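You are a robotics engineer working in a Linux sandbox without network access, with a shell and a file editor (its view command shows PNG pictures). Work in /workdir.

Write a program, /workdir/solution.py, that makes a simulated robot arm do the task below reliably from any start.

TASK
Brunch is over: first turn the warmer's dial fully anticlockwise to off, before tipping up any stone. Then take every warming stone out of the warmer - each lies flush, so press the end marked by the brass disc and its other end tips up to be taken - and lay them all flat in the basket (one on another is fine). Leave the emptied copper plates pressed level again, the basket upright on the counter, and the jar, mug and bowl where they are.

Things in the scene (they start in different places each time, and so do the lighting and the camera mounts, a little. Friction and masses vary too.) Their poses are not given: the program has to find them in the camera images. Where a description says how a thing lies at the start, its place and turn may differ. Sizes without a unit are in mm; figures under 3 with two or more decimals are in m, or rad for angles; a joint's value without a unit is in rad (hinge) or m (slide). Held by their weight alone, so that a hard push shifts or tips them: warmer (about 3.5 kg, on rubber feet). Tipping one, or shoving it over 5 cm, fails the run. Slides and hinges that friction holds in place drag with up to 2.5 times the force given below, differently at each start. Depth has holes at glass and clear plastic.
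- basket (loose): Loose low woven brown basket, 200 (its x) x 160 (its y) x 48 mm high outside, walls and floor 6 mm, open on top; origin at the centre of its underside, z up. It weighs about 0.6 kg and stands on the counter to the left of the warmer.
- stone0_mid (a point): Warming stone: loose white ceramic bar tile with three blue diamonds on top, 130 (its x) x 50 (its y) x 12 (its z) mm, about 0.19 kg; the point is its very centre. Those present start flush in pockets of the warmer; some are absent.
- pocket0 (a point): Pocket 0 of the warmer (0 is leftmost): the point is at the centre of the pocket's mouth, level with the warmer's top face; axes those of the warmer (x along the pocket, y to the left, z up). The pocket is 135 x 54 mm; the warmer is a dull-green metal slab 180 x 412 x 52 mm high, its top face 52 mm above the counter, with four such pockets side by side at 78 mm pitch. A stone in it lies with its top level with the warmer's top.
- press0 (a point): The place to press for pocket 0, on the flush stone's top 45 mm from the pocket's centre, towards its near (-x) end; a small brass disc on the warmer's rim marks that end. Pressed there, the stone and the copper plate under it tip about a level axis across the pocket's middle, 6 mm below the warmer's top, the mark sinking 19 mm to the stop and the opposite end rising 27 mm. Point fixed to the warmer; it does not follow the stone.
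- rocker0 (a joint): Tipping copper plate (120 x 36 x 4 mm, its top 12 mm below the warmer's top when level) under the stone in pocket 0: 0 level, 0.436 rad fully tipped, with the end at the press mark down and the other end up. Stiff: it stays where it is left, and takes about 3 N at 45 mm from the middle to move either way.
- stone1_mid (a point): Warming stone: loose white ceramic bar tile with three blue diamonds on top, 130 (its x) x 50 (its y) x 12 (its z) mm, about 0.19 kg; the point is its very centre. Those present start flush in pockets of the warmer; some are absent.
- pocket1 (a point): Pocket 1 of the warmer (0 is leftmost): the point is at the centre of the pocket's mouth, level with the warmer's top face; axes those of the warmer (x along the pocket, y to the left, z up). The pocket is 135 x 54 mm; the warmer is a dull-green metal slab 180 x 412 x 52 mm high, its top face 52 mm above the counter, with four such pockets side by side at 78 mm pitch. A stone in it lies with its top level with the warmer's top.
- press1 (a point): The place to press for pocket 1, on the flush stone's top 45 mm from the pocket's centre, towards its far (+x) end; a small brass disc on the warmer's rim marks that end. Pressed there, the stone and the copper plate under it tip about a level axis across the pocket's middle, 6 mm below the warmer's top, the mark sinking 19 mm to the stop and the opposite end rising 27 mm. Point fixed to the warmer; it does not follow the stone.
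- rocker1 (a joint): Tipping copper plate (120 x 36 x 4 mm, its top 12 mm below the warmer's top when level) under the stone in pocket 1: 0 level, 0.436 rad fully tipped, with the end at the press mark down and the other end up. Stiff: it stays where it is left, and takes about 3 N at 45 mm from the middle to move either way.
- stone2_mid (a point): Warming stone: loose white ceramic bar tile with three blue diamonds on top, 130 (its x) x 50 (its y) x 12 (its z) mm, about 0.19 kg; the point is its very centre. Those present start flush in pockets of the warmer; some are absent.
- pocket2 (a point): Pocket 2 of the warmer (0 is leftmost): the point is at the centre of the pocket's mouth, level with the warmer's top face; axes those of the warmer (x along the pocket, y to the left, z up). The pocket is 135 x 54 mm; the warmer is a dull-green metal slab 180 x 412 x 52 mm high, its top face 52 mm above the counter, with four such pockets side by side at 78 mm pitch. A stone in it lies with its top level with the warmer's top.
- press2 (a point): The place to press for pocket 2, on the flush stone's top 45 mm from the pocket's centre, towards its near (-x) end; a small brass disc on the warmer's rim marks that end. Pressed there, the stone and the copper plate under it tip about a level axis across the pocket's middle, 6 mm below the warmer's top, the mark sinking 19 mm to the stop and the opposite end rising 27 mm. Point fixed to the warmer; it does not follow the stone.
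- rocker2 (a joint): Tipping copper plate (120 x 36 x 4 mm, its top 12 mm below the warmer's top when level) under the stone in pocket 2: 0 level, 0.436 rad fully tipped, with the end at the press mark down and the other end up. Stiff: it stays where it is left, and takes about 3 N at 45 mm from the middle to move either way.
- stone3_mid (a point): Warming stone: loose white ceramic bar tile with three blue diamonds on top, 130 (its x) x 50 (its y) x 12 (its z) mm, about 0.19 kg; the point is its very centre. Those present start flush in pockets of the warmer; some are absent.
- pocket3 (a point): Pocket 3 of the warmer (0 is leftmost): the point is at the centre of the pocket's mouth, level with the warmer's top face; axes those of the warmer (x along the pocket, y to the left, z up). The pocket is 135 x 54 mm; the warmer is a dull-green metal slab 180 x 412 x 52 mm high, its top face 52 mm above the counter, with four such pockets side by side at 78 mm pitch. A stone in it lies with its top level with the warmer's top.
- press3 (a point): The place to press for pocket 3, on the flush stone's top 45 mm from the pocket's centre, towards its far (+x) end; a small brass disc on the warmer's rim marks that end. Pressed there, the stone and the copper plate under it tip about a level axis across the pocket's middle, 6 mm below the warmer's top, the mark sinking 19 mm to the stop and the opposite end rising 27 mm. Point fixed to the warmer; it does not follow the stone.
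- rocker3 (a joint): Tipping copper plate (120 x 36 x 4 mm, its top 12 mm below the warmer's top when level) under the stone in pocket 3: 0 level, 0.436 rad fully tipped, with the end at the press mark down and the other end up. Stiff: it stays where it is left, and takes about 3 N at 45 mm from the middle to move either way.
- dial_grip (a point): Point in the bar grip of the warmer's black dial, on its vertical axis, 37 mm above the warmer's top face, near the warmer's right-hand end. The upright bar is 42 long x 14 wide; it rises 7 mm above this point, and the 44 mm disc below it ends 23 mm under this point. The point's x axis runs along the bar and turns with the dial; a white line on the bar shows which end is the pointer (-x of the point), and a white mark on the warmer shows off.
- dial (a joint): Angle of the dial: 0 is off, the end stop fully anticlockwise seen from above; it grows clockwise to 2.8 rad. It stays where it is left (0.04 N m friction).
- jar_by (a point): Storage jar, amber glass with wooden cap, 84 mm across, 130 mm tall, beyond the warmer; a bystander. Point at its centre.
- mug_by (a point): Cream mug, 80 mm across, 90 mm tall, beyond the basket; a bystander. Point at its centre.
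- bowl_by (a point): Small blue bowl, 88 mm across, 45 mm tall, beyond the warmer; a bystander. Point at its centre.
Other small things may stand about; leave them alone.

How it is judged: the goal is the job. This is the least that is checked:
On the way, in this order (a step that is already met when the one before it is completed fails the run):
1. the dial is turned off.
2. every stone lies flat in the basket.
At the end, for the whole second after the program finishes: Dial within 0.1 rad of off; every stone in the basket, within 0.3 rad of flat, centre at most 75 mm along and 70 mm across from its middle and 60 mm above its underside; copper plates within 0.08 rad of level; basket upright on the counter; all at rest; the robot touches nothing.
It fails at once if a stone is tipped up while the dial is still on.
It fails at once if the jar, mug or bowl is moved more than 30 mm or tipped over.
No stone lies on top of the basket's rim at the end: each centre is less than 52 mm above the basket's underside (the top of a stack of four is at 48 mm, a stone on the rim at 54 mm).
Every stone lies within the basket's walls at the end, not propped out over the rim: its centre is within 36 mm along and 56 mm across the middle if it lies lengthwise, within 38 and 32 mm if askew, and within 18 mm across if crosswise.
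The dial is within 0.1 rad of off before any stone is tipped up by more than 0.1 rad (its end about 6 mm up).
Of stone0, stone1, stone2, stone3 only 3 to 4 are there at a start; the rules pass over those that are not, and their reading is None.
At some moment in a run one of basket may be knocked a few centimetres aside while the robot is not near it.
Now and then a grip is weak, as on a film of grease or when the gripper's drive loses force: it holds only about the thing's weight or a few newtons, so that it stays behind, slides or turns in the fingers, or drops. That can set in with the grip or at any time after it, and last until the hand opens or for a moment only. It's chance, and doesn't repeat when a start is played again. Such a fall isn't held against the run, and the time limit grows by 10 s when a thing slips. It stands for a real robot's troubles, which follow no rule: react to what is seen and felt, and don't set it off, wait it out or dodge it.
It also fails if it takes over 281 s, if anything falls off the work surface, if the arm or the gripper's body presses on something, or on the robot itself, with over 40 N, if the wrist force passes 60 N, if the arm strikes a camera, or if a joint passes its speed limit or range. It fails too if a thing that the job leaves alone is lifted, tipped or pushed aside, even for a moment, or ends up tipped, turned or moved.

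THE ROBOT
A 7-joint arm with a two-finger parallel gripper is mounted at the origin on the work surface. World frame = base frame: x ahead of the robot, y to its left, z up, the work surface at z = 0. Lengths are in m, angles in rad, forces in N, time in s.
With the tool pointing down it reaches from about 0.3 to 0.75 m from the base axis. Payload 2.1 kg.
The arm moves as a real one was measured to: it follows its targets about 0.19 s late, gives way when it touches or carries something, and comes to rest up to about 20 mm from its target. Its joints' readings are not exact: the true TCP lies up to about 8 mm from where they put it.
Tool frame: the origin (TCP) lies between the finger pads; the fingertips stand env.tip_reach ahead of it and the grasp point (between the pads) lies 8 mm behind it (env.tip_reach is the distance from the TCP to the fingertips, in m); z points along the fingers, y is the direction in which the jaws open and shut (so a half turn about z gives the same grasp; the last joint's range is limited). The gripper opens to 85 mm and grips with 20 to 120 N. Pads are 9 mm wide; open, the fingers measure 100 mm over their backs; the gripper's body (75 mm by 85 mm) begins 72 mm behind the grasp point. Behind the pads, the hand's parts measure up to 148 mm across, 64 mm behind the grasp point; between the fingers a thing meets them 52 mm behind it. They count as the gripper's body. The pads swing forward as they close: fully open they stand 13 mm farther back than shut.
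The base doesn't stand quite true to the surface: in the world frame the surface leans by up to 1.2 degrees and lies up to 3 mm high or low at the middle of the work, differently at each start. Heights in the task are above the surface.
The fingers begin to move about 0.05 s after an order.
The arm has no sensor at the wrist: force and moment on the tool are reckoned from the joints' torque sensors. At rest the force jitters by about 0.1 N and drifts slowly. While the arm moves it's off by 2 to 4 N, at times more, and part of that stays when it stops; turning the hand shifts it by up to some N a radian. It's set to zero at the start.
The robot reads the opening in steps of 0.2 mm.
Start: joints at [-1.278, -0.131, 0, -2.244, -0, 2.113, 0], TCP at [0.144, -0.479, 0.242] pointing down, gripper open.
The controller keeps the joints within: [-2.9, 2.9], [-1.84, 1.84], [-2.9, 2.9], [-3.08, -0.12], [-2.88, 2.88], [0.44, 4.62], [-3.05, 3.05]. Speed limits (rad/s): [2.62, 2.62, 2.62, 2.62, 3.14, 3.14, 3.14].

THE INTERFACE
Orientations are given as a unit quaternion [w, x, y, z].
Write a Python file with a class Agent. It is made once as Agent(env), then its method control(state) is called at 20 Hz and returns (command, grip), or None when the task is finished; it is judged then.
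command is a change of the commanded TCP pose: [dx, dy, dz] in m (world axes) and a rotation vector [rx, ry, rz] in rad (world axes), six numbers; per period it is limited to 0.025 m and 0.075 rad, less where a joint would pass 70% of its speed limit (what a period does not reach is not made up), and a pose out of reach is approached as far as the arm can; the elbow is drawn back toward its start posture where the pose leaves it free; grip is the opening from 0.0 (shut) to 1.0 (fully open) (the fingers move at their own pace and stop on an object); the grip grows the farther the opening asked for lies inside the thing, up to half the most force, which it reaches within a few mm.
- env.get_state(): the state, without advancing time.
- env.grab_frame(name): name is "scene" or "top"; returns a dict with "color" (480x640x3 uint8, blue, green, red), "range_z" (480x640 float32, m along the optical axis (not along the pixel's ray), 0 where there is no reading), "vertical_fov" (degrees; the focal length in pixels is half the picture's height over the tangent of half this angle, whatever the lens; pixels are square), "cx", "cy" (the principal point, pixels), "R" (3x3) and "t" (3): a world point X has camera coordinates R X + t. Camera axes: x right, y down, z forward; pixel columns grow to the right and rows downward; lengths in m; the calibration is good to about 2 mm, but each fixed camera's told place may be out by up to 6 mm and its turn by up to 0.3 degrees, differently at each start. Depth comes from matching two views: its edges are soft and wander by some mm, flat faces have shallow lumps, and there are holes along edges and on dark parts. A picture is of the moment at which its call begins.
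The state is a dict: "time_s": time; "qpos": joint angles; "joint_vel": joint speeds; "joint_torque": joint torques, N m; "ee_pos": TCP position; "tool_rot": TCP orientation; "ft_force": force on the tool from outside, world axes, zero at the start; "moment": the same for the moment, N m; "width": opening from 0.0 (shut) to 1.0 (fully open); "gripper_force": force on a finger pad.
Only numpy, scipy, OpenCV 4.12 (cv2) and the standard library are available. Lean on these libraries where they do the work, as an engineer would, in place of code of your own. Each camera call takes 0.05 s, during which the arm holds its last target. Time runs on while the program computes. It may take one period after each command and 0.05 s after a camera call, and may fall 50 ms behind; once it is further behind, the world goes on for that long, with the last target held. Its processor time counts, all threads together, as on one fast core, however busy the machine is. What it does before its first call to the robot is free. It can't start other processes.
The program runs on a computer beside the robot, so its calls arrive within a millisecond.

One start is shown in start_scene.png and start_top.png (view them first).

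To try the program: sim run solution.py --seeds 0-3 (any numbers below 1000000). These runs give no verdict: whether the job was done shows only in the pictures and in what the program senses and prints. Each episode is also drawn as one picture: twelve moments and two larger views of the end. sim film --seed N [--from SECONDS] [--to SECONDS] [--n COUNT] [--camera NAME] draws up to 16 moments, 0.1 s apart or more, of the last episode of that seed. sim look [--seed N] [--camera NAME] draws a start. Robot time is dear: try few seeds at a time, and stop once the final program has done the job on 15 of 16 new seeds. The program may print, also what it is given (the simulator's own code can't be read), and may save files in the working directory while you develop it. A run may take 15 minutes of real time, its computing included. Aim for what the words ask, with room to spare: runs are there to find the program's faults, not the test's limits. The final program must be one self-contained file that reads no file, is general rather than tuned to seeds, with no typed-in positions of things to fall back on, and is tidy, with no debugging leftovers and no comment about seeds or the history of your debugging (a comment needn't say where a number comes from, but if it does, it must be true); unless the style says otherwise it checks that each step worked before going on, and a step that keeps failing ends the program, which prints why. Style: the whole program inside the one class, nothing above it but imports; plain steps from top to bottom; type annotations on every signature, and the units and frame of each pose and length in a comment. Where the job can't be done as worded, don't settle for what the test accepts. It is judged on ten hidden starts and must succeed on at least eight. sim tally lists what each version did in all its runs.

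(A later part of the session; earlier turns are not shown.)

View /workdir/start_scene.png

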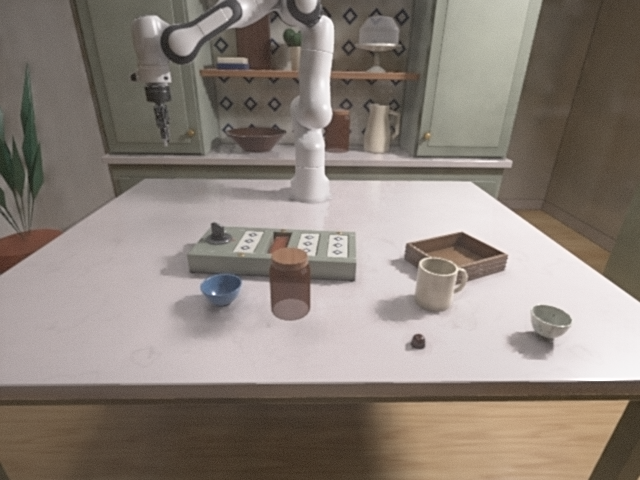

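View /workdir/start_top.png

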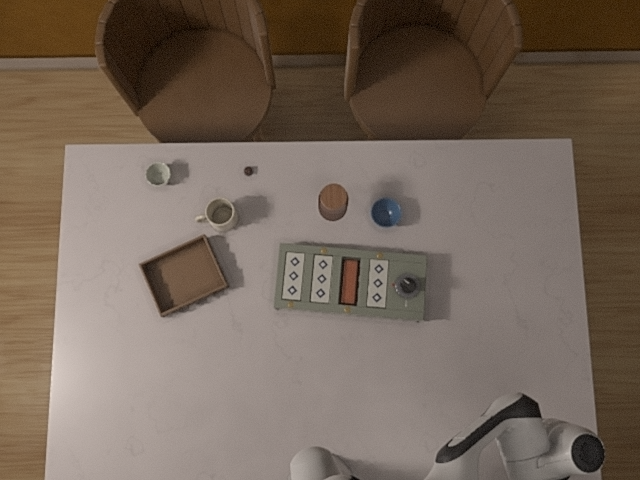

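```bash
cd /workdir/dev; cat > dyn.py <<'E'
import numpy as np, pickle
from scipy.spatial.transform import Rotation as Ro
def down(y): return Ro.from_euler('z',y)*Ro.from_euler('x',np.pi)
class Agent:
    def __init__(s, env):
        s.env=env; s.g=None; s.log=[]; s.grip=1.; s.tag=''; s.fr={}
    def control(s, st):
        s.st=st; s.p=st['ee_pos']; s.R=Ro.from_quat(np.roll(st['tool_rot'],-1))
        if s.g is None: s.g=s.run(); s.c=s.p.copy(); s.C=s.R
        try: c,C=next(s.g)
        except StopIteration:
            pickle.dump((s.log,s.fr),open('/workdir/dev/dyn.pkl','wb')); return None
        d=np.r_[c-s.c,(C*s.C.inv()).as_rotvec()]; s.c=c; s.C=C
        s.log.append((s.tag,st,c,(C*s.R.inv()).as_rotvec()))
        return d,s.grip
    def mv(s,p,R,T,hold=1.):
        c,C=s.c,s.C; r=(R*C.inv()).as_rotvec(); n=int(T*20); p=np.array(p)
        for i in range(1,n+1):
            u=i/n; u=u*u*(3-2*u); yield c+(p-c)*u, Ro.from_rotvec(r*u)*C
        for i in range(int(hold*20)): yield s.c,s.C
    def snap(s,k): s.fr[k]=(s.st,{n:s.env.grab_frame(n) for n in('top','scene')})
    def run(s):
        s.tag='big'; yield from s.mv([.45,-.1,.2],down(0),2.5,1.5); s.snap('open')
        s.tag='big2'; s.grip=.6; yield from s.mv([.7,-.1,.2],down(0),1.5,1.5); s.snap('half')
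        s.tag='big3'; s.grip=0; yield from s.mv([.488,-.106,.1],down(0),1.5,1.5); s.snap('shut')
        for ax in range(3):
            for sg in(1,-1):
                s.tag=f'ramp{ax}{sg}'
                for i in range(30): yield s.c+np.eye(3)[ax]*sg*.0007,s.C
                for i in range(12): yield s.c,s.C
        s.tag='touch'; f0=s.st['ft_force'].copy()
        while s.st['ft_force'][2]-f0[2]<18: yield s.c-[0,0,.001],s.C
        for i in range(15): yield s.c,s.C
        s.snap('touch')
        s.tag='up'; yield from s.mv(s.c+[0,0,.08],s.C,1,1)
        s.tag='yaw'; yield from s.mv(s.c,down(-1.5),1.6,1)
        s.tag='yaw2'; yield from s.mv(s.c,down(0.5),2.2,1)
        s.tag='tilt'; yield from s.mv(s.c,Ro.from_euler('y',.43)*down(0),1,1); s.snap('tilt')
        s.tag='bask'; s.grip=.6; yield from s.mv([.5,.35,.13],down(0),2,1); s.snap('bask')
E
cd ..; sim run dev/dyn.py --seeds 0; cd dev; cat > p.py <<'E'
import pickle,numpy as np,cv2
np.set_printoptions(precision=1,suppress=True,linewidth=200,floatmode='fixed')
log,fr=pickle.load(open('dyn.pkl','rb'))
for i,(tag,st,c,r) in enumerate(log):
    if i%4==0 or (tag=='touch' and i%2==0): print(f"{st['time_s']:.2f}",tag,st['ee_pos']*1e3,'e',(c-st['ee_pos'])*1e3,'r',r*1e3,'F',st['ft_force'],'M',st['moment']*10,round(st['width'],3),round(st['gripper_force'],1))
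cv2.imwrite('a.png',np.vstack([np.hstack([cv2.resize(f[1][n]['color'][y:y+240,160:480],None,fx=2.5,fy=2.5,interpolation=2) for n,y in(('top',200),('scene',60))]) for f in [fr[k] for k in('open','half','touch')]]))
E
python3 p.py
```

View /workdir/dev/a.png

```text
seed 0: ran (41.15 s)
  peaks (forces smoothed over 0.04 s; joint_speed as a share of its limit): {'wrist_N': 21.11, 'joint_speed': 0.44}
seed 0 drawn, picture: /workdir/pics/film_9_0.png
1 run
0.00 big [ 143.6 -476.3  238.1] e [ 0.4  0.4 -0.0] r [-0.0 -0.0  1.5] F [0.0 0.0 0.0] M [-0.0 -0.0 -0.1] 1.001 0.0
0.20 big [ 143.6 -476.3  238.1] e [ 8.6 10.5 -1.0] r [-0.2 -0.3 35.7] F [-0.4 -0.1 -0.0] M [-0.3  0.2 -0.0] 1.001 0.0
0.40 big [ 148.7 -471.8  235.2] e [21.1 27.7 -0.4] r [-6.2 -3.8 92.2] F [-1.3 -1.5  0.6] M [-2.4  1.5 -0.5] 1.001 0.0
0.60 big [ 166.0 -454.7  230.5] e [29.0 41.4  1.2] r [-16.2 -12.3 132.4] F [-1.6 -1.0 -1.0] M [-1.5  2.8 -0.1] 1.001 0.0
0.80 big [ 191.0 -425.4  228.2] e [34.8 50.0 -0.3] r [-19.9 -23.1 160.1] F [-2.5  0.2 -0.2] M [0.2 3.9 0.6] 1.001 0.0
1.00 big [ 222.2 -387.6  226.0] e [38.2 54.7 -2.4] r [-19.9 -26.8 179.7] F [-3.1 -0.0 -0.6] M [-0.2  5.4  0.6] 1.001 0.0
1.20 big [ 256.8 -344.4  222.4] e [40.0 56.2 -3.4] r [-17.6 -27.8 190.6] F [-3.8  0.1 -0.5] M [-0.3  6.8  1.1] 1.001 0.0
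1.40 big [ 292.5 -298.4  218.3] e [40.8 55.0 -3.7] r [-13.3 -27.9 192.2] F [-5.5  0.6 -1.2] M [0.4 9.9 2.0] 1.001 0.0
1.60 big [ 327.6 -252.6  214.1] e [40.3 51.7 -3.9] r [ -7.6 -26.8 184.7] F [-6.4 -0.3 -0.9] M [-1.1 11.2  2.1] 1.001 0.0
1.80 big [ 359.3 -209.0  211.7] e [39.3 46.0 -5.3] r [  1.2 -22.7 168.4] F [-7.1 -2.5 -0.5] M [-4.5 12.6  2.2] 1.001 0.0
2.00 big [ 385.0 -169.8  208.3] e [38.8 37.6 -5.0] r [ 11.7 -16.6 142.8] F [-8.6 -2.0 -1.4] M [-3.9 15.4  3.1] 1.001 0.0
2.20 big [ 407.8 -137.4  204.3] e [33.6 26.8 -3.2] r [ 11.8 -12.1 109.0] F [-9.4 -2.5 -0.7] M [-4.3 16.3  3.7] 1.001 0.0
2.40 big [ 426.8 -113.7  201.7] e [22.8 13.3 -1.7] r [ 3.0 -8.8 67.1] F [-9.6 -3.5 -1.5] M [-6.8 17.3  4.2] 1.001 0.0
2.60 big [ 438.0 -100.4  199.6] e [12.0  0.4  0.4] r [-5.8 -8.5 28.9] F [-8.8 -4.1 -0.7] M [-7.5 15.6  3.9] 1.001 0.0
2.80 big [441.0 -97.8 198.7] e [ 9.0 -2.2  1.3] r [-9.2 -9.6 19.6] F [-9.2 -4.5 -0.8] M [-7.9 16.3  4.2] 1.001 0.0
3.00 big [441.0 -99.1 198.9] e [ 9.0 -0.9  1.1] r [-9.9 -9.2 18.7] F [-9.0 -4.2 -0.8] M [-7.1 15.8  4.1] 1.001 0.0
3.20 big [441.0 -99.2 199.2] e [ 9.0 -0.8  0.8] r [-10.5  -8.7  15.6] F [-8.7 -4.2 -0.9] M [-7.4 15.2  3.7] 1.001 0.0
3.40 big [440.9 -99.1 199.2] e [ 9.1 -0.9  0.8] r [-11.2  -8.7  12.4] F [-8.8 -4.2 -0.8] M [-7.4 15.7  3.9] 1.001 0.0
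3.60 big [440.9 -99.2 199.2] e [ 9.1 -0.8  0.8] r [-11.9  -8.7   9.6] F [-9.2 -4.0 -0.8] M [-7.2 15.8  4.1] 1.001 0.0
3.80 big [440.8 -99.2 199.2] e [ 9.2 -0.8  0.8] r [-12.5  -8.8   7.1] F [-9.1 -4.1 -0.9] M [-7.3 15.9  4.1] 1.001 0.0
4.00 big2 [440.8 -99.3 199.2] e [10.0 -0.7  0.8] r [-13.1  -8.8   4.8] F [-9.3 -4.0 -0.9] M [-7.2 16.3  4.2] 1.001 0.0
4.30 big2 [441.3 -99.3 199.3] e [27.2 -0.7  0.7] r [-13.3  -8.3   1.6] F [-9.4 -4.0 -1.4] M [-7.4 16.1  4.2] 0.755 0.0
4.50 big2 [452.2 -99.3 201.4] e [51.8 -0.7 -1.4] r [-10.8  -2.9  -5.6] F [-10.5  -4.6  -0.5] M [-7.9 18.0  4.5] 0.601 0.0
4.70 big2 [482.0 -98.7 204.3] e [68.1 -1.3 -4.3] r [-6.5  8.0 -8.9] F [-11.0  -3.7   0.0] M [-6.4 18.7  4.7] 0.601 0.0
4.90 big2 [527.4 -98.2 205.0] e [72.5 -1.8 -5.0] r [ -4.6  23.3 -10.9] F [-10.5  -3.9  -1.0] M [-7.2 18.8  4.5] 0.601 0.0
5.10 big2 [576.2 -97.8 203.8] e [69.8 -2.2 -3.8] r [ -8.1  24.8 -12.0] F [-10.8  -4.2  -0.6] M [-7.2 19.1  4.7] 0.601 0.0
5.30 big2 [623.0 -97.8 202.4] e [58.5 -2.2 -2.4] r [-12.7  21.5 -12.3] F [-9.1 -3.6 -1.3] M [-6.7 16.8  4.4] 0.601 0.0
5.50 big2 [661.5 -98.1 200.3] e [37.7 -1.9 -0.3] r [-16.5  17.0 -12.1] F [-9.5 -4.4 -1.0] M [-7.9 17.2  4.5] 0.601 0.0
5.70 big2 [685.9 -98.6 197.2] e [14.1 -1.4  2.8] r [-19.1  13.2 -11.7] F [-9.4 -4.8 -1.1] M [-8.7 17.2  4.7] 0.601 0.0
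5.90 big2 [693.9 -99.9 195.3] e [ 6.1 -0.1  4.7] r [-17.5  10.6 -11.2] F [-9.7 -4.0 -0.7] M [-7.1 17.2  4.6] 0.601 0.0
6.10 big2 [ 695.3 -101.1  196.5] e [4.7 1.1 3.5] r [-13.3   9.8 -10.5] F [-9.8 -3.2 -1.2] M [-6.5 17.3  4.6] 0.601 0.0
6.30 big2 [ 695.5 -101.8  197.3] e [4.5 1.8 2.7] r [ -9.1   9.6 -10.4] F [-9.4 -3.5 -1.5] M [-6.5 16.8  4.5] 0.601 0.0
6.50 big2 [ 695.5 -102.5  197.1] e [4.5 2.5 2.9] r [ -5.4   8.8 -10.2] F [-9.3 -3.4 -1.0] M [-6.3 16.6  4.4] 0.601 0.0
6.70 big2 [ 695.4 -103.1  197.0] e [4.6 3.1 3.0] r [ -2.0   8.2 -10.0] F [-9.3 -3.1 -1.0] M [-5.5 16.5  4.3] 0.601 0.0
6.90 big2 [ 695.4 -103.7  197.0] e [4.6 3.7 3.0] r [ 1.2  7.8 -9.8] F [-9.7 -3.0 -0.8] M [-5.2 16.9  4.3] 0.601 0.0
7.10 big3 [ 695.4 -104.2  196.9] e [4.0 4.2 2.8] r [ 4.0  7.3 -9.6] F [-9.8 -2.8 -1.0] M [-5.2 17.4  4.5] 0.601 0.0
7.40 big3 [ 695.3 -104.8  196.9] e [-11.0   4.3  -4.3] r [ 6.9  6.9 -9.4] F [-9.4 -2.9 -1.1] M [-5.2 16.8  4.0] 0.356 0.0
7.60 big3 [ 689.6 -105.6  190.7] e [-35.4   4.3 -12.3] r [ 6.0 -5.2 -6.5] F [-7.5 -3.3 -0.2] M [-5.6 13.6  3.5] 0.01 0.0
7.80 big3 [ 670.5 -106.7  173.9] e [-55.4   4.3 -13.9] r [  6.8 -14.2  -0.4] F [-7.9 -3.5 -0.3] M [-5.9 14.3  3.8] 0.0 0.0
8.00 big3 [ 637.3 -107.5  155.4] e [-64.4   3.9 -15.4] r [  9.2 -19.2   4.8] F [-8.8 -4.0  0.4] M [-6.2 15.3  3.8] 0.0 0.0
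8.20 big3 [ 595.1 -108.6  136.3] e [-61.3   3.9 -14.7] r [  9.2 -23.5   5.6] F [-8.9 -4.2  0.3] M [-6.9 15.1  3.8] 0.0 0.0
8.40 big3 [ 551.7 -109.9  117.5] e [-48.0   4.4 -10.1] r [  8.0 -26.9   6.1] F [-9.9 -3.7 -0.1] M [-5.6 16.9  4.2] 0.0 0.0
8.60 big3 [ 515.4 -110.1  102.5] e [-26.7   4.1  -2.2] r [  6.9 -28.4   6.1] F [-9.0 -4.7 -1.0] M [-7.9 15.2  3.7] 0.0 0.0
8.80 big3 [ 493.3 -109.3   94.9] e [-5.3  3.3  5.1] r [  6.6 -27.4   5.9] F [-9.1 -4.0 -0.7] M [-6.5 15.2  3.6] 0.0 0.0
9.00 big3 [ 487.6 -108.4   95.1] e [0.4 2.4 4.9] r [  7.2 -24.2   5.6] F [-9.3 -4.3 -0.2] M [-7.0 15.7  3.8] 0.0 0.0
9.20 big3 [ 487.5 -108.3   96.2] e [0.5 2.3 3.8] r [  7.5 -22.1   5.7] F [-9.5 -4.5 -0.5] M [-7.5 16.4  4.0] 0.0 0.0
9.40 big3 [ 487.5 -108.3   96.1] e [0.5 2.3 3.9] r [  7.4 -22.0   5.7] F [-9.4 -4.5 -0.5] M [-7.5 16.4  4.0] 0.0 0.0
9.60 big3 [ 487.5 -108.4   96.1] e [0.5 2.4 3.9] r [  7.4 -22.0   5.7] F [-9.5 -4.5 -0.4] M [-7.6 16.4  4.1] 0.0 0.0
9.80 big3 [ 487.5 -108.5   96.1] e [0.5 2.5 3.9] r [  7.4 -22.0   5.8] F [-9.5 -4.6 -0.5] M [-7.7 16.4  4.1] 0.0 0.0
10.00 big3 [ 487.4 -108.6   96.1] e [0.6 2.6 3.9] r [  7.4 -22.0   5.9] F [-9.5 -4.8 -0.3] M [-8.0 16.5  4.1] 0.0 0.0
10.20 ramp01 [ 487.4 -108.7   96.1] e [1.3 2.7 3.9] r [  7.4 -22.0   5.9] F [-9.5 -4.7 -0.2] M [-7.7 16.3  4.1] 0.0 0.0
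10.50 ramp01 [ 487.5 -108.7   96.1] e [4.0 2.7 3.9] r [  7.4 -21.7   5.9] F [-9.5 -4.5 -0.2] M [-7.6 16.4  4.1] 0.0 0.0
10.70 ramp01 [ 487.8 -108.8   96.2] e [6.5 2.8 3.8] r [  7.6 -20.7   6.0] F [-9.4 -4.5 -0.1] M [-7.4 16.4  3.9] 0.0 0.0
10.90 ramp01 [ 488.1 -108.9   96.3] e [9.0 2.9 3.7] r [  7.8 -19.6   6.0] F [-9.7 -4.3  0.2] M [-7.3 16.6  4.1] 0.0 0.0
11.10 ramp01 [ 488.8 -109.1   96.8] e [11.1  3.1  3.2] r [  8.2 -18.0   6.0] F [-10.0  -4.7  -0.4] M [-7.6 17.6  4.2] 0.0 0.0
11.30 ramp01 [ 490.9 -109.5   98.3] e [11.8  3.5  1.7] r [  9.0 -14.1   6.0] F [-10.9  -4.5  -1.0] M [-7.9 19.0  4.6] 0.0 0.0
11.50 ramp01 [ 493.2 -110.0  100.0] e [12.3  4.0  0.0] r [  9.9 -10.0   6.0] F [-10.9  -4.2  -1.5] M [-7.5 19.1  4.6] 0.0 0.0
11.70 ramp01 [ 495.6 -110.5  100.9] e [12.7  4.5 -0.9] r [10.5 -6.9  6.1] F [-10.5  -4.0  -1.1] M [-6.7 18.4  4.4] 0.0 0.0
11.90 ramp01 [ 498.4 -110.9  100.8] e [10.6  4.9 -0.8] r [10.8 -5.3  5.6] F [-9.5 -4.1 -1.1] M [-7.2 16.9  4.0] 0.0 0.0
12.10 ramp01 [ 500.1 -110.9  100.3] e [ 8.9  4.9 -0.3] r [10.7 -5.0  4.9] F [-9.6 -4.3 -1.1] M [-7.2 17.0  3.9] 0.0 0.0
12.30 ramp01 [ 500.4 -110.9  100.0] e [ 8.6  4.9 -0.0] r [10.7 -5.2  4.9] F [-9.7 -4.0 -1.1] M [-7.0 17.2  4.0] 0.0 0.0
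12.50 ramp0-1 [ 500.5 -110.8  100.1] e [ 6.4  4.8 -0.1] r [10.7 -5.1  4.7] F [-9.5 -4.1 -0.9] M [-7.0 16.9  4.1] 0.0 0.0
12.70 ramp0-1 [ 500.4 -110.8  100.1] e [ 3.7  4.8 -0.1] r [10.6 -5.1  4.8] F [-9.5 -4.0 -1.0] M [-6.9 16.9  3.9] 0.0 0.0
12.90 ramp0-1 [ 500.5 -110.8  100.1] e [ 0.8  4.8 -0.1] r [10.6 -5.1  4.9] F [-9.5 -3.9 -0.9] M [-6.9 16.9  4.1] 0.0 0.0
13.10 ramp0-1 [ 500.2 -110.7   99.9] e [-1.7  4.7  0.1] r [10.4 -5.6  5.0] F [-9.3 -3.9 -1.0] M [-6.6 16.4  3.7] 0.0 0.0
13.30 ramp0-1 [ 498.4 -110.4   98.5] e [-2.7  4.4  1.5] r [ 9.6 -8.9  5.1] F [-9.2 -4.8 -0.9] M [-8.1 16.3  3.7] 0.0 0.0
13.50 ramp0-1 [ 496.1 -110.0   96.9] e [-3.2  4.0  3.1] r [  8.7 -13.0   5.4] F [-9.9 -3.9 -0.2] M [-6.4 17.2  4.2] 0.0 0.0
13.70 ramp0-1 [ 493.8 -110.1   95.4] e [-3.7  4.1  4.6] r [  8.0 -17.0   6.4] F [-9.3 -4.5 -0.4] M [-7.6 16.4  4.0] 0.0 0.0
13.90 ramp0-1 [ 491.2 -110.0   94.9] e [-3.2  4.0  5.1] r [  7.6 -19.5   6.7] F [-9.3 -3.7 -0.1] M [-5.9 16.1  4.0] 0.0 0.0
14.10 ramp0-1 [ 488.6 -109.9   95.3] e [-0.6  3.9  4.7] r [  7.5 -20.5   6.7] F [-9.6 -3.6 -0.1] M [-5.9 16.5  4.0] 0.0 0.0
14.30 ramp0-1 [ 487.8 -109.8   95.7] e [0.2 3.8 4.3] r [  7.6 -20.3   6.7] F [-9.5 -3.6 -0.3] M [-6.0 16.5  4.1] 0.0 0.0
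14.50 ramp11 [ 487.7 -109.8   95.8] e [0.3 4.5 4.2] r [  7.6 -20.3   6.7] F [-9.5 -3.7 -0.3] M [-6.2 16.5  4.0] 0.0 0.0
14.70 ramp11 [ 487.6 -109.8   95.7] e [0.4 7.3 4.3] r [  7.5 -20.5   6.7] F [-9.4 -3.8 -0.3] M [-6.2 16.3  4.1] 0.0 0.0
14.90 ramp11 [ 487.2 -109.4   95.6] e [0.8 9.7 4.4] r [  7.4 -21.0   6.1] F [-9.4 -4.1 -0.3] M [-6.8 16.2  4.0] 0.0 0.0
15.10 ramp11 [ 487.1 -107.2   95.6] e [ 0.9 10.3  4.4] r [  7.0 -21.3   2.5] F [-9.8 -4.2 -0.0] M [-7.0 17.2  4.3] 0.0 0.0
15.30 ramp11 [ 487.0 -104.5   95.7] e [ 1.0 10.4  4.3] r [  6.5 -21.5  -1.8] F [-9.8 -5.2  0.0] M [-8.5 17.1  4.2] 0.0 0.0
15.50 ramp11 [ 486.8 -102.1   95.7] e [ 1.2 10.8  4.3] r [  6.0 -21.7  -5.7] F [-10.3  -5.4  -0.3] M [-8.7 18.0  4.4] 0.0 0.0
15.70 ramp11 [486.7 -99.7  95.7] e [ 1.3 11.2  4.3] r [  5.4 -21.9  -9.5] F [-9.2 -5.0 -0.3] M [-8.5 15.8  3.9] 0.0 0.0
15.90 ramp11 [486.6 -97.2  95.7] e [ 1.4 11.5  4.3] r [  4.9 -21.9 -13.4] F [-9.7 -4.7 -0.6] M [-7.7 16.8  4.2] 0.0 0.0
16.10 ramp11 [486.6 -94.7  95.7] e [1.4 9.7 4.3] r [  4.7 -21.8 -15.8] F [-9.5 -4.2 -0.5] M [-7.2 16.6  4.2] 0.0 0.0
16.30 ramp11 [486.6 -93.3  95.8] e [1.4 8.3 4.2] r [  4.8 -21.8 -16.4] F [-9.7 -4.4 -0.5] M [-7.4 17.0  4.3] 0.0 0.0
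16.50 ramp11 [486.5 -93.2  95.8] e [1.5 8.2 4.2] r [  4.7 -21.7 -16.4] F [-9.8 -4.3 -0.5] M [-7.4 17.0  4.4] 0.0 0.0
16.70 ramp1-1 [486.6 -93.2  95.8] e [1.4 6.1 4.2] r [  4.7 -21.6 -16.3] F [-9.8 -4.3 -0.4] M [-7.2 16.9  4.3] 0.0 0.0
16.90 ramp1-1 [486.6 -93.2  95.8] e [1.4 3.3 4.2] r [  4.6 -21.5 -16.1] F [-9.7 -4.3 -0.4] M [-7.5 16.7  4.2] 0.0 0.0
17.10 ramp1-1 [486.7 -93.3  95.8] e [1.3 0.6 4.2] r [  4.5 -21.2 -15.7] F [-9.6 -4.2 -0.3] M [-7.4 16.7  4.3] 0.0 0.0
17.30 ramp1-1 [486.4 -95.0  95.9] e [ 1.6 -0.5  4.1] r [  4.8 -21.1 -12.4] F [-9.7 -4.1 -0.6] M [-6.8 16.6  4.2] 0.0 0.0
17.50 ramp1-1 [486.0 -97.3  95.9] e [ 2.0 -1.0  4.1] r [  5.2 -20.9  -7.8] F [-9.9 -5.0 -1.0] M [-8.8 17.1  4.1] 0.0 0.0
17.70 ramp1-1 [485.6 -99.5  95.9] e [ 2.4 -1.6  4.1] r [  5.6 -20.8  -3.6] F [-10.3  -4.2  -1.6] M [-7.9 18.0  4.4] 0.0 0.0
17.90 ramp1-1 [ 485.2 -101.9   95.9] e [ 2.8 -2.0  4.1] r [  5.8 -20.6   1.3] F [-10.1  -3.3  -1.6] M [-6.3 17.6  4.5] 0.0 0.0
18.10 ramp1-1 [ 484.7 -104.4   95.9] e [ 3.3 -1.6  4.1] r [  5.9 -20.4   5.4] F [-9.3 -3.4 -0.5] M [-5.6 16.2  4.2] 0.0 0.0
18.30 ramp1-1 [ 484.3 -106.7   95.9] e [3.7 0.7 4.1] r [  6.1 -20.3   6.5] F [-9.1 -3.8 -0.8] M [-6.5 16.1  3.9] 0.0 0.0
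18.50 ramp1-1 [ 484.2 -107.0   96.0] e [3.8 1.0 4.0] r [  6.1 -20.3   6.6] F [-9.4 -4.1 -0.8] M [-6.9 16.3  4.0] 0.0 0.0
18.70 ramp21 [ 484.2 -107.0   95.9] e [3.8 1.0 4.8] r [  6.0 -20.3   6.6] F [-9.3 -4.0 -0.8] M [-6.8 16.2  3.9] 0.0 0.0
18.90 ramp21 [ 484.2 -107.1   96.0] e [3.8 1.1 7.5] r [  6.1 -20.3   6.6] F [-9.3 -4.0 -1.0] M [-7.0 16.1  3.9] 0.0 0.0
19.10 ramp21 [ 484.8 -107.2   97.2] e [3.2 1.2 9.1] r [  6.6 -17.8   6.6] F [-9.0 -4.2 -1.0] M [-7.3 15.8  3.8] 0.0 0.0
19.30 ramp21 [ 486.0 -107.4   99.9] e [2.0 1.4 9.2] r [  7.7 -12.6   6.7] F [-9.7 -3.8 -1.5] M [-6.9 16.9  4.0] 0.0 0.0
19.50 ramp21 [ 487.3 -107.7  102.6] e [0.7 1.7 9.3] r [ 8.8 -7.3  6.7] F [-9.6 -3.9 -1.6] M [-7.0 16.9  3.9] 0.0 0.0
19.70 ramp21 [ 488.4 -107.9  105.0] e [-0.4  1.9  9.7] r [ 9.8 -2.4  6.7] F [-9.3 -3.6 -1.0] M [-6.2 16.5  3.9] 0.0 0.0
19.90 ramp21 [ 489.2 -108.1  107.5] e [-1.2  2.1 10.0] r [10.6  1.6  6.8] F [-9.4 -3.6 -1.0] M [-6.3 16.4  3.8] 0.0 0.0
20.10 ramp21 [ 489.0 -108.1  110.0] e [-1.0  2.1 10.3] r [10.8  2.3  6.9] F [-9.2 -3.2 -0.7] M [-5.3 16.3  3.8] 0.0 0.0
20.30 ramp21 [ 488.7 -108.1  112.7] e [-0.7  2.1  8.3] r [10.9  2.5  7.0] F [-9.2 -3.5 -0.9] M [-6.1 16.5  3.8] 0.0 0.0
20.50 ramp21 [ 488.6 -108.1  114.5] e [-0.6  2.1  6.5] r [11.1  3.2  7.1] F [-8.6 -4.1 -1.2] M [-7.2 15.6  3.4] 0.0 0.0
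20.70 ramp21 [ 488.5 -108.1  114.5] e [-0.5  2.1  6.5] r [11.1  3.0  7.1] F [-8.6 -4.0 -1.3] M [-7.0 15.3  3.4] 0.0 0.0
20.90 ramp2-1 [ 488.5 -108.2  114.5] e [-0.5  2.2  4.4] r [11.1  3.0  7.2] F [-8.5 -4.0 -1.3] M [-7.1 15.4  3.4] 0.0 0.0
21.10 ramp2-1 [ 488.5 -108.2  114.5] e [-0.5  2.2  1.6] r [11.1  3.0  7.2] F [-8.7 -3.9 -1.1] M [-7.1 15.4  3.4] 0.0 0.0
21.30 ramp2-1 [ 488.5 -108.2  114.5] e [-0.5  2.2 -1.2] r [11.1  3.0  7.3] F [-8.6 -3.8 -1.2] M [-6.9 15.4  3.5] 0.0 0.0
21.50 ramp2-1 [ 488.1 -108.2  114.2] e [-0.1  2.2 -3.7] r [10.9  2.2  7.3] F [-8.5 -3.7 -1.3] M [-6.5 15.1  3.5] 0.0 0.0
21.70 ramp2-1 [ 486.7 -107.9  112.5] e [ 1.3  1.9 -4.8] r [10.1 -1.6  7.3] F [-8.5 -3.8 -1.2] M [-6.7 14.9  3.4] 0.0 0.0
21.90 ramp2-1 [ 485.5 -107.6  109.9] e [ 2.5  1.6 -5.0] r [ 9.0 -6.7  7.3] F [-8.3 -3.6 -0.1] M [-6.0 14.7  3.5] 0.0 0.0
22.10 ramp2-1 [ 484.3 -107.4  107.3] e [ 3.7  1.4 -5.2] r [  7.9 -11.8   7.2] F [-9.0 -3.6  0.3] M [-5.7 15.5  3.8] 0.0 0.0
22.30 ramp2-1 [ 483.6 -107.3  104.8] e [ 4.4  1.3 -4.8] r [  7.2 -15.4   7.2] F [-9.0 -3.4  0.1] M [-5.6 15.6  3.8] 0.0 0.0
22.50 ramp2-1 [ 483.6 -107.3  102.5] e [ 4.4  1.3 -2.5] r [  7.0 -16.2   7.2] F [-8.9 -3.2  0.0] M [-5.1 15.5  3.7] 0.0 0.0
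22.70 ramp2-1 [ 483.6 -107.3  101.8] e [ 4.4  1.3 -1.8] r [  6.9 -16.6   7.2] F [-9.0 -3.4 -0.1] M [-5.6 15.6  3.9] 0.0 0.0
22.90 touch [ 483.6 -107.3  101.8] e [ 4.4  1.3 -2.8] r [  6.9 -16.5   7.2] F [-8.9 -3.4 -0.0] M [-5.4 15.4  3.9] 0.0 0.0
23.00 touch [ 483.7 -107.3  101.8] e [ 4.3  1.3 -4.8] r [  6.9 -16.4   7.2] F [-9.0 -3.5  0.1] M [-5.4 15.4  3.9] 0.0 0.0
23.10 touch [ 483.8 -107.4  101.6] e [ 4.2  1.4 -6.6] r [  7.0 -15.8   7.2] F [-9.0 -3.6  0.2] M [-5.8 15.4  3.7] 0.0 0.0
23.20 touch [ 483.9 -107.4  100.5] e [ 4.1  1.4 -7.5] r [  7.1 -15.3   7.2] F [-9.6 -3.2 -0.0] M [-5.4 16.7  4.2] 0.0 0.0
23.30 touch [ 483.8 -107.4   98.7] e [ 4.2  1.4 -7.7] r [  7.1 -15.3   7.2] F [-9.4 -3.1  0.1] M [-5.1 16.3  4.0] 0.0 0.0
23.40 touch [ 483.7 -107.3   96.5] e [ 4.3  1.3 -7.5] r [  7.0 -15.5   7.1] F [-9.4 -3.4 -0.0] M [-5.6 16.2  3.9] 0.0 0.0
23.50 touch [ 483.6 -107.3   94.2] e [ 4.4  1.3 -7.2] r [  6.9 -15.8   7.1] F [-9.4 -3.3  0.2] M [-5.2 16.4  4.1] 0.0 0.0
23.60 touch [ 483.6 -107.3   92.1] e [ 4.4  1.3 -7.1] r [  6.8 -15.9   7.1] F [-9.0 -4.1 -0.1] M [-6.8 15.6  3.8] 0.0 0.0
23.70 touch [ 483.6 -107.3   90.0] e [ 4.4  1.3 -7.0] r [  6.8 -15.9   7.1] F [-9.7 -4.4  0.6] M [-6.9 16.7  4.1] 0.0 0.0
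23.80 touch [ 483.7 -107.3   88.1] e [ 4.3  1.3 -7.1] r [  6.7 -15.9   7.1] F [-9.6 -4.4  0.1] M [-7.3 16.6  4.0] 0.0 0.0
23.90 touch [ 483.7 -107.3   86.1] e [ 4.3  1.3 -7.1] r [  6.7 -15.8   7.1] F [-9.5 -4.3 -0.3] M [-7.2 16.4  3.9] 0.0 0.0
24.00 touch [ 483.7 -107.3   84.1] e [ 4.3  1.3 -7.1] r [  6.6 -15.8   7.1] F [-9.7 -4.2 -0.6] M [-7.2 16.6  4.0] 0.0 0.0
24.10 touch [ 483.7 -107.3   82.2] e [ 4.3  1.3 -7.2] r [  6.6 -15.7   7.0] F [-9.0 -4.3 -0.8] M [-7.3 15.6  3.7] 0.0 0.0
24.20 touch [ 483.7 -107.3   80.2] e [ 4.3  1.3 -7.2] r [  6.6 -15.7   7.0] F [-8.8 -4.5 -0.3] M [-7.6 15.5  3.7] 0.0 0.0
24.30 touch [ 483.7 -107.3   78.2] e [ 4.3  1.3 -7.2] r [  6.5 -15.7   7.0] F [-8.7 -4.7 -0.3] M [-7.7 15.5  3.5] 0.0 0.0
24.40 touch [ 483.8 -107.3   76.2] e [ 4.2  1.3 -7.2] r [  6.5 -15.7   7.0] F [-8.8 -5.0  0.3] M [-7.8 15.0  3.4] 0.0 0.0
24.50 touch [ 483.8 -107.3   74.2] e [ 4.2  1.3 -7.2] r [  6.4 -15.7   6.9] F [-9.5 -4.6  0.2] M [-7.2 16.5  4.0] 0.0 0.0
24.60 touch [ 483.8 -107.3   72.2] e [ 4.2  1.3 -7.2] r [  6.4 -15.6   6.9] F [-9.3 -3.7  0.5] M [-5.8 16.2  4.0] 0.0 0.0
24.70 touch [ 483.8 -107.3   70.2] e [ 4.2  1.3 -7.2] r [  6.3 -15.6   6.9] F [-10.1  -3.6   0.5] M [-5.6 17.3  4.3] 0.0 0.0
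24.80 touch [ 483.8 -107.3   68.3] e [ 4.2  1.3 -7.3] r [  6.3 -15.6   6.9] F [-10.2  -3.0   0.6] M [-4.9 17.6  4.6] 0.0 0.0
24.90 touch [ 483.8 -107.3   66.3] e [ 4.2  1.3 -7.3] r [  6.3 -15.6   6.9] F [-10.3  -3.7   0.4] M [-5.8 17.9  4.7] 0.0 0.0
25.00 touch [ 484.2 -107.4   65.7] e [ 3.8  1.4 -8.7] r [  6.5 -14.2   6.8] F [-11.5  -3.4   4.9] M [-4.9 21.3  4.2] 0.0 2.5
25.10 touch [ 484.3 -107.4   65.7] e [  3.7   1.4 -10.7] r [  6.6 -13.7   6.9] F [-11.2  -3.6   4.0] M [-5.3 20.9  4.3] 0.0 2.0
25.20 touch [ 484.5 -107.5   65.7] e [  3.5   1.5 -12.7] r [  6.9 -12.5   6.9] F [-11.5  -3.4   5.2] M [-5.0 22.0  4.3] 0.0 2.7
25.30 touch [ 484.8 -107.5   65.6] e [  3.2   1.5 -14.6] r [  7.2 -10.9   6.9] F [-11.8  -3.4   6.4] M [-4.7 23.0  4.3] 0.0 3.3
25.40 touch [ 485.2 -107.6   65.6] e [  2.8   1.6 -16.6] r [ 7.5 -9.2  6.9] F [-11.7  -3.5   7.6] M [-4.9 23.0  4.1] 0.0 3.9
25.50 touch [ 485.5 -107.7   65.5] e [  2.5   1.7 -18.5] r [ 7.9 -7.4  6.9] F [-12.4  -3.2   9.3] M [-4.4 24.8  4.3] 0.0 4.6
25.60 touch [ 485.5 -107.7   65.5] e [  2.5   1.7 -20.5] r [ 7.9 -7.1  6.9] F [-13.2  -3.2  11.5] M [-3.7 27.1  4.2] 0.0 5.7
25.70 touch [ 485.6 -107.7   65.4] e [  2.4   1.7 -22.4] r [ 8.0 -6.9  6.9] F [-13.9  -3.0  13.5] M [-3.1 29.2  4.3] 0.0 6.6
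25.80 touch [ 485.5 -107.7   65.4] e [  2.5   1.7 -24.4] r [ 8.0 -6.7  6.9] F [-14.6  -2.8  15.2] M [-2.6 31.1  4.3] 0.0 7.5
25.90 touch [ 485.5 -107.7   65.3] e [  2.5   1.7 -26.3] r [ 8.0 -6.4  6.9] F [-15.2  -2.6  17.0] M [-2.3 33.1  4.4] 0.0 8.4
26.00 touch [ 485.5 -107.7   65.3] e [  2.5   1.7 -27.3] r [ 8.1 -6.2  6.9] F [-15.7  -2.5  18.8] M [-1.7 35.0  4.2] 0.0 9.3
26.10 touch [ 485.5 -107.7   65.3] e [  2.5   1.7 -27.3] r [ 8.1 -6.0  6.9] F [-16.4  -2.5  20.6] M [-1.3 36.7  4.3] 0.0 10.1
26.20 touch [ 485.5 -107.7   65.3] e [  2.5   1.7 -27.3] r [ 8.1 -6.0  6.9] F [-16.5  -2.5  20.5] M [-1.5 36.7  4.4] 0.0 10.0
26.30 touch [ 485.5 -107.7   65.3] e [  2.5   1.7 -27.3] r [ 8.1 -6.0  6.9] F [-16.3  -2.4  20.4] M [-1.3 36.8  4.2] 0.0 10.0
26.40 touch [ 485.5 -107.7   65.3] e [  2.5   1.7 -27.3] r [ 8.1 -6.0  6.9] F [-16.4  -2.4  20.5] M [-1.4 36.9  4.1] 0.0 10.0
26.50 touch [ 485.5 -107.7   65.3] e [  2.5   1.7 -27.3] r [ 8.1 -6.0  6.9] F [-16.4  -2.4  20.5] M [-1.5 36.8  4.3] 0.0 10.0
26.60 touch [ 485.5 -107.7   65.3] e [  2.5   1.7 -27.3] r [ 8.1 -6.0  6.9] F [-16.4  -2.5  20.4] M [-1.3 36.7  4.3] 0.0 10.0
26.70 touch [ 485.5 -107.7   65.2] e [  2.5   1.7 -27.2] r [ 8.1 -6.0  6.9] F [-16.3  -2.4  20.4] M [-1.5 36.7  4.1] 0.0 10.0
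27.00 up [ 485.5 -107.7   65.3] e [  2.5   1.7 -18.9] r [ 8.1 -6.0  6.9] F [-16.5  -2.4  20.5] M [-1.6 36.8  4.2] 0.0 10.0
27.20 up [ 485.7 -107.7   65.5] e [2.3 1.7 0.7] r [ 8.2 -5.6  6.9] F [-15.3  -2.7  13.2] M [-2.1 33.5  4.2] 0.0 6.5
27.40 up [ 485.9 -107.7   66.0] e [ 2.1  1.7 23.9] r [ 8.4 -4.9  6.9] F [-9.7 -3.8 -0.3] M [-5.6 17.2  4.0] 0.0 0.0
27.60 up [ 487.2 -108.2   75.1] e [ 0.8  2.2 34.6] r [ 9.1 -2.3  7.2] F [-9.9 -3.2 -1.5] M [-5.6 17.5  4.2] 0.0 0.0
27.80 up [ 489.1 -108.8   97.2] e [-1.1  2.8 20.8] r [10.4  1.4  7.7] F [-10.3  -4.5  -0.6] M [-8.0 18.5  4.3] 0.0 0.0
28.00 up [ 488.9 -108.9  112.4] e [-0.9  2.9  5.6] r [11.6  5.8  7.9] F [-10.5  -4.0  -0.5] M [-7.0 18.5  4.1] 0.0 0.0
28.20 up [ 488.5 -108.8  114.2] e [-0.5  2.8  3.8] r [11.5  5.3  7.8] F [-9.9 -3.9 -1.2] M [-6.7 17.6  3.9] 0.0 0.0
28.40 up [ 488.3 -108.7  114.2] e [-0.3  2.7  3.8] r [11.4  4.7  7.8] F [-9.8 -3.9 -1.0] M [-6.7 17.5  4.0] 0.0 0.0
28.60 up [ 488.3 -108.7  114.2] e [-0.3  2.7  3.8] r [11.4  4.7  7.8] F [-9.7 -3.9 -1.0] M [-6.9 17.3  4.0] 0.0 0.0
28.80 up [ 488.3 -108.7  114.2] e [-0.3  2.7  3.8] r [11.4  4.7  7.8] F [-9.7 -3.9 -1.1] M [-6.7 17.2  3.9] 0.0 0.0
29.00 yaw [ 488.3 -108.7  114.2] e [-0.3  2.7  3.8] r [ 11.5   4.3 -56.6] F [-9.6 -3.9 -1.0] M [-6.8 17.3  3.9] 0.0 0.0
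29.20 yaw [ 488.1 -109.3  114.2] e [-0.1  3.3  3.8] r [  10.4    3.9 -192.2] F [-9.5 -3.9 -0.9] M [-6.6 16.8  3.7] 0.0 0.0
29.40 yaw [ 488.1 -109.5  114.2] e [-0.1  3.5  3.8] r [  10.6    3.4 -290.1] F [-8.6 -2.7 -1.6] M [-4.8 15.4  3.2] 0.0 0.0
29.60 yaw [ 488.0 -109.5  114.1] e [-0.0  3.5  3.9] r [  10.6    2.9 -343.8] F [-7.9 -1.4 -1.9] M [-2.6 14.2  2.6] 0.0 0.0
29.80 yaw [ 487.7 -109.5  114.1] e [0.3 3.5 3.9] r [  10.2    1.9 -353.8] F [-5.2  0.9 -0.6] M [1.9 9.2 1.9] 0.0 0.0
30.00 yaw [ 487.2 -109.9  113.9] e [0.8 3.9 4.1] r [   9.7    0.6 -320.3] F [-2.8  0.8 -0.8] M [1.7 4.9 0.7] 0.0 0.0
30.20 yaw [ 486.7 -110.0  113.8] e [1.3 4.0 4.2] r [   9.2   -0.7 -244.0] F [-0.7  1.2 -0.8] M [2.2 1.5 0.7] 0.0 0.0
30.40 yaw [ 486.3 -109.6  113.6] e [1.7 3.6 4.4] r [   9.0   -1.5 -125.1] F [ 1.5  0.3 -1.0] M [ 0.7 -2.4  0.3] 0.0 0.0
30.60 yaw [ 486.2 -109.4  113.6] e [1.8 3.4 4.4] r [  8.9  -1.8 -37.0] F [ 2.3 -0.3 -0.3] M [-0.2 -4.0  0.1] 0.0 0.0
30.80 yaw [ 486.2 -109.4  113.6] e [1.8 3.4 4.4] r [  8.9  -1.8 -18.1] F [ 2.1 -0.2 -0.2] M [-0.1 -3.8  0.2] 0.0 0.0
31.00 yaw [ 486.2 -109.4  113.6] e [1.8 3.4 4.4] r [  8.9  -1.8 -14.6] F [ 2.1 -0.4  0.2] M [-0.5 -3.9  0.1] 0.0 0.0
31.20 yaw [ 486.2 -109.4  113.6] e [1.8 3.4 4.4] r [  8.9  -1.8 -13.9] F [ 2.2 -0.3  0.2] M [-0.4 -4.0  0.2] 0.0 0.0
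31.40 yaw [ 486.2 -109.4  113.6] e [1.8 3.4 4.4] r [  8.9  -1.8 -13.8] F [ 2.2 -0.3  0.1] M [-0.3 -4.0  0.1] 0.0 0.0
31.60 yaw2 [ 486.2 -109.4  113.6] e [1.8 3.4 4.4] r [ 9.0 -1.6 32.8] F [ 2.2 -0.4  0.1] M [-0.4 -3.9  0.0] 0.0 0.0
31.80 yaw2 [ 486.2 -109.4  113.6] e [1.8 3.4 4.4] r [  9.0  -1.1 142.1] F [ 1.8 -0.5  0.4] M [-0.6 -3.8 -0.0] 0.0 0.0
32.00 yaw2 [ 486.2 -109.4  113.6] e [1.8 3.4 4.4] r [  9.1  -0.7 228.6] F [ 1.3  0.5 -0.4] M [ 1.1 -2.3  0.2] 0.0 0.0
32.20 yaw2 [ 486.2 -109.4  113.6] e [1.8 3.4 4.4] r [  9.1  -0.4 290.2] F [-1.0  0.5 -0.5] M [1.1 1.9 0.3] 0.0 0.0
32.40 yaw2 [ 486.2 -109.2  113.6] e [1.8 3.2 4.4] r [  9.1  -0.2 328.6] F [-2.5  1.3 -0.7] M [2.3 4.4 1.0] 0.0 0.0
32.60 yaw2 [ 486.3 -108.6  113.6] e [1.7 2.6 4.4] r [  9.0  -0.1 344.1] F [-4.9 -1.7 -0.4] M [-2.5  8.5  0.6] 0.0 0.0
32.80 yaw2 [ 486.4 -108.4  113.6] e [1.6 2.4 4.4] r [  8.8  -0.2 337.4] F [-7.6 -1.6 -0.1] M [-2.3 13.1  2.2] 0.0 0.0
33.00 yaw2 [ 486.2 -109.1  113.6] e [1.8 3.1 4.4] r [  8.5  -0.3 309.1] F [-8.6 -2.4  0.5] M [-3.4 14.9  3.4] 0.0 0.0
33.20 yaw2 [ 486.1 -109.6  113.6] e [1.9 3.6 4.4] r [  8.2  -0.5 258.5] F [-9.3 -4.5 -0.0] M [-7.2 16.4  4.0] 0.0 0.0
33.40 yaw2 [ 486.0 -109.9  113.6] e [2.0 3.9 4.4] r [  8.0  -0.8 185.8] F [-9.4 -5.4 -0.1] M [-9.2 16.6  4.6] 0.0 0.0
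33.60 yaw2 [ 486.0 -110.1  113.6] e [2.0 4.1 4.4] r [ 7.9 -1.1 91.0] F [-10.0  -7.3  -1.2] M [-12.6  17.9   5.5] 0.0 0.0
33.80 yaw2 [ 486.0 -110.1  113.6] e [2.0 4.1 4.4] r [ 7.8 -1.4 25.4] F [-10.0  -7.3  -0.9] M [-12.7  17.8   5.7] 0.0 0.0
34.00 yaw2 [ 486.0 -110.1  113.6] e [2.0 4.1 4.4] r [ 7.8 -1.4 11.4] F [-10.2  -8.0  -0.5] M [-13.5  18.1   5.8] 0.0 0.0
34.20 yaw2 [ 486.0 -110.1  113.6] e [2.0 4.1 4.4] r [ 7.8 -1.4  8.8] F [-10.3  -7.8  -0.5] M [-13.5  18.3   5.9] 0.0 0.0
34.40 yaw2 [ 486.0 -110.1  113.6] e [2.0 4.1 4.4] r [ 7.8 -1.5  8.3] F [-10.1  -7.9  -0.6] M [-13.7  18.2   5.8] 0.0 0.0
34.60 yaw2 [ 486.0 -110.1  113.6] e [2.0 4.1 4.4] r [ 7.8 -1.4  8.2] F [-10.3  -7.9  -0.4] M [-13.5  18.1   5.9] 0.0 0.0
34.80 tilt [ 486.0 -110.1  113.6] e [2.0 4.1 4.4] r [ -3.3  42.1 -43.1] F [-10.2  -7.9  -0.4] M [-13.5  17.8   5.8] 0.0 0.0
35.00 tilt [ 481.0 -108.9  115.0] e [7.0 2.9 3.0] r [ -35.3  117.4 -134.8] F [-10.1  -7.3  -1.3] M [-12.6  16.6   5.7] 0.0 0.0
35.20 tilt [ 476.1 -107.4  120.2] e [11.9  1.4 -2.2] r [ -55.2  158.7 -174.6] F [-11.0  -7.1  -0.3] M [-12.0  17.0   7.0] 0.0 0.0
35.40 tilt [ 475.6 -103.9  122.7] e [12.4 -2.1 -4.7] r [ -56.3  151.2 -159.9] F [-10.0  -7.0   0.9] M [-11.2  14.3   7.7] 0.0 0.0
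35.60 tilt [ 478.1 -102.4  121.0] e [ 9.9 -3.6 -3.0] r [-41.9  91.1 -87.6] F [-10.3  -5.5   2.4] M [-7.9 14.1  8.1] 0.0 0.0
35.80 tilt [ 482.5 -105.0  116.5] e [ 5.5 -1.0  1.5] r [-24.2  33.9 -23.2] F [-10.5  -4.8   3.0] M [-5.9 14.2  8.4] 0.0 0.0
36.00 tilt [ 485.1 -106.4  114.3] e [2.9 0.4 3.7] r [-19.8  21.3  -8.9] F [-10.5  -4.4   4.2] M [-4.8 14.1  7.9] 0.0 0.0
36.20 tilt [ 485.8 -106.4  115.4] e [2.2 0.4 2.6] r [-18.4  20.3  -6.6] F [-9.8 -4.4  4.1] M [-4.8 12.8  7.5] 0.0 0.0
36.40 tilt [ 486.0 -106.4  115.7] e [2.0 0.4 2.3] r [-18.0  20.2  -6.3] F [-9.8 -4.2  3.6] M [-4.9 12.8  7.3] 0.0 0.0
36.60 tilt [ 485.9 -106.4  115.7] e [2.1 0.4 2.3] r [-17.8  20.1  -6.2] F [-9.8 -4.0  3.6] M [-4.7 12.8  7.3] 0.0 0.0
36.90 bask [ 485.9 -106.4  115.7] e [ 2.4 13.1  2.6] r [-17.6   8.0  -6.3] F [-9.8 -4.2  3.7] M [-4.8 12.9  7.3] 0.156 0.0
37.10 bask [ 487.1 -100.6  115.7] e [ 2.1 42.0  3.6] r [-12.6 -24.8  -7.2] F [-9.5 -5.8  3.5] M [-6.7 12.3  7.9] 0.508 0.0
37.30 bask [492.1 -73.8 115.2] e [-1.5 66.3  5.4] r [ -3.3 -63.9 -12.3] F [-9.5 -6.1  2.6] M [-7.6 12.1  7.9] 0.601 0.0
37.50 bask [497.4 -22.2 115.2] e [-5.1 76.7  7.0] r [ -0.4 -82.1 -17.0] F [-8.7 -5.8  1.8] M [-7.8 11.4  7.0] 0.601 0.0
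37.70 bask [499.4  41.4 117.7] e [-5.4 80.6  6.3] r [  2.9 -88.8 -20.7] F [-9.7 -4.8  1.9] M [-6.3 13.4  6.6] 0.601 0.0
37.90 bask [499.2 109.4 120.5] e [-3.4 80.0  5.3] r [  7.2 -87.5 -23.1] F [-10.1  -5.4   2.1] M [-7.7 14.6  6.2] 0.601 0.0
38.10 bask [497.7 177.6 122.9] e [-0.3 73.9  4.5] r [  8.2 -80.9 -22.3] F [-8.9 -5.2  1.1] M [-8.4 13.3  5.3] 0.601 0.0
38.30 bask [491.6 240.3 126.6] e [ 7.2 62.3  2.2] r [ -1.3 -71.2 -15.8] F [-9.0 -3.9 -0.1] M [-6.9 14.2  4.7] 0.601 0.0
38.50 bask [486.9 289.2 130.7] e [12.7 48.1 -1.0] r [ -0.1 -53.2 -13.8] F [-9.9 -3.6 -0.2] M [-6.5 16.0  4.6] 0.601 0.0
38.70 bask [486.6 324.8 131.9] e [13.4 25.2 -1.9] r [  1.0 -31.3 -12.8] F [-9.0 -3.8 -0.2] M [-7.0 15.2  4.1] 0.601 0.0
38.90 bask [487.1 342.4 130.5] e [12.9  7.6 -0.5] r [ -0.0 -20.2 -11.7] F [-9.1 -4.2 -0.3] M [-7.7 15.4  3.9] 0.601 0.0
39.10 bask [490.3 342.0 129.6] e [9.7 8.0 0.4] r [  2.0 -17.9  -7.5] F [-9.9 -2.5  0.2] M [-3.9 17.1  4.6] 0.601 0.0
39.30 bask [492.3 340.1 129.6] e [7.7 9.9 0.4] r [  5.0 -15.1  -4.2] F [-10.1  -3.0  -0.3] M [-5.1 17.2  4.5] 0.601 0.0
39.50 bask [492.5 340.1 129.5] e [7.5 9.9 0.5] r [  8.0 -13.1  -5.3] F [-10.2  -2.8  -0.2] M [-4.6 17.4  4.3] 0.601 0.0
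39.70 bask [492.7 339.8 129.4] e [ 7.3 10.2  0.6] r [ 10.9 -11.3  -5.8] F [-10.0  -2.7  -0.0] M [-4.1 17.2  4.4] 0.601 0.0
```

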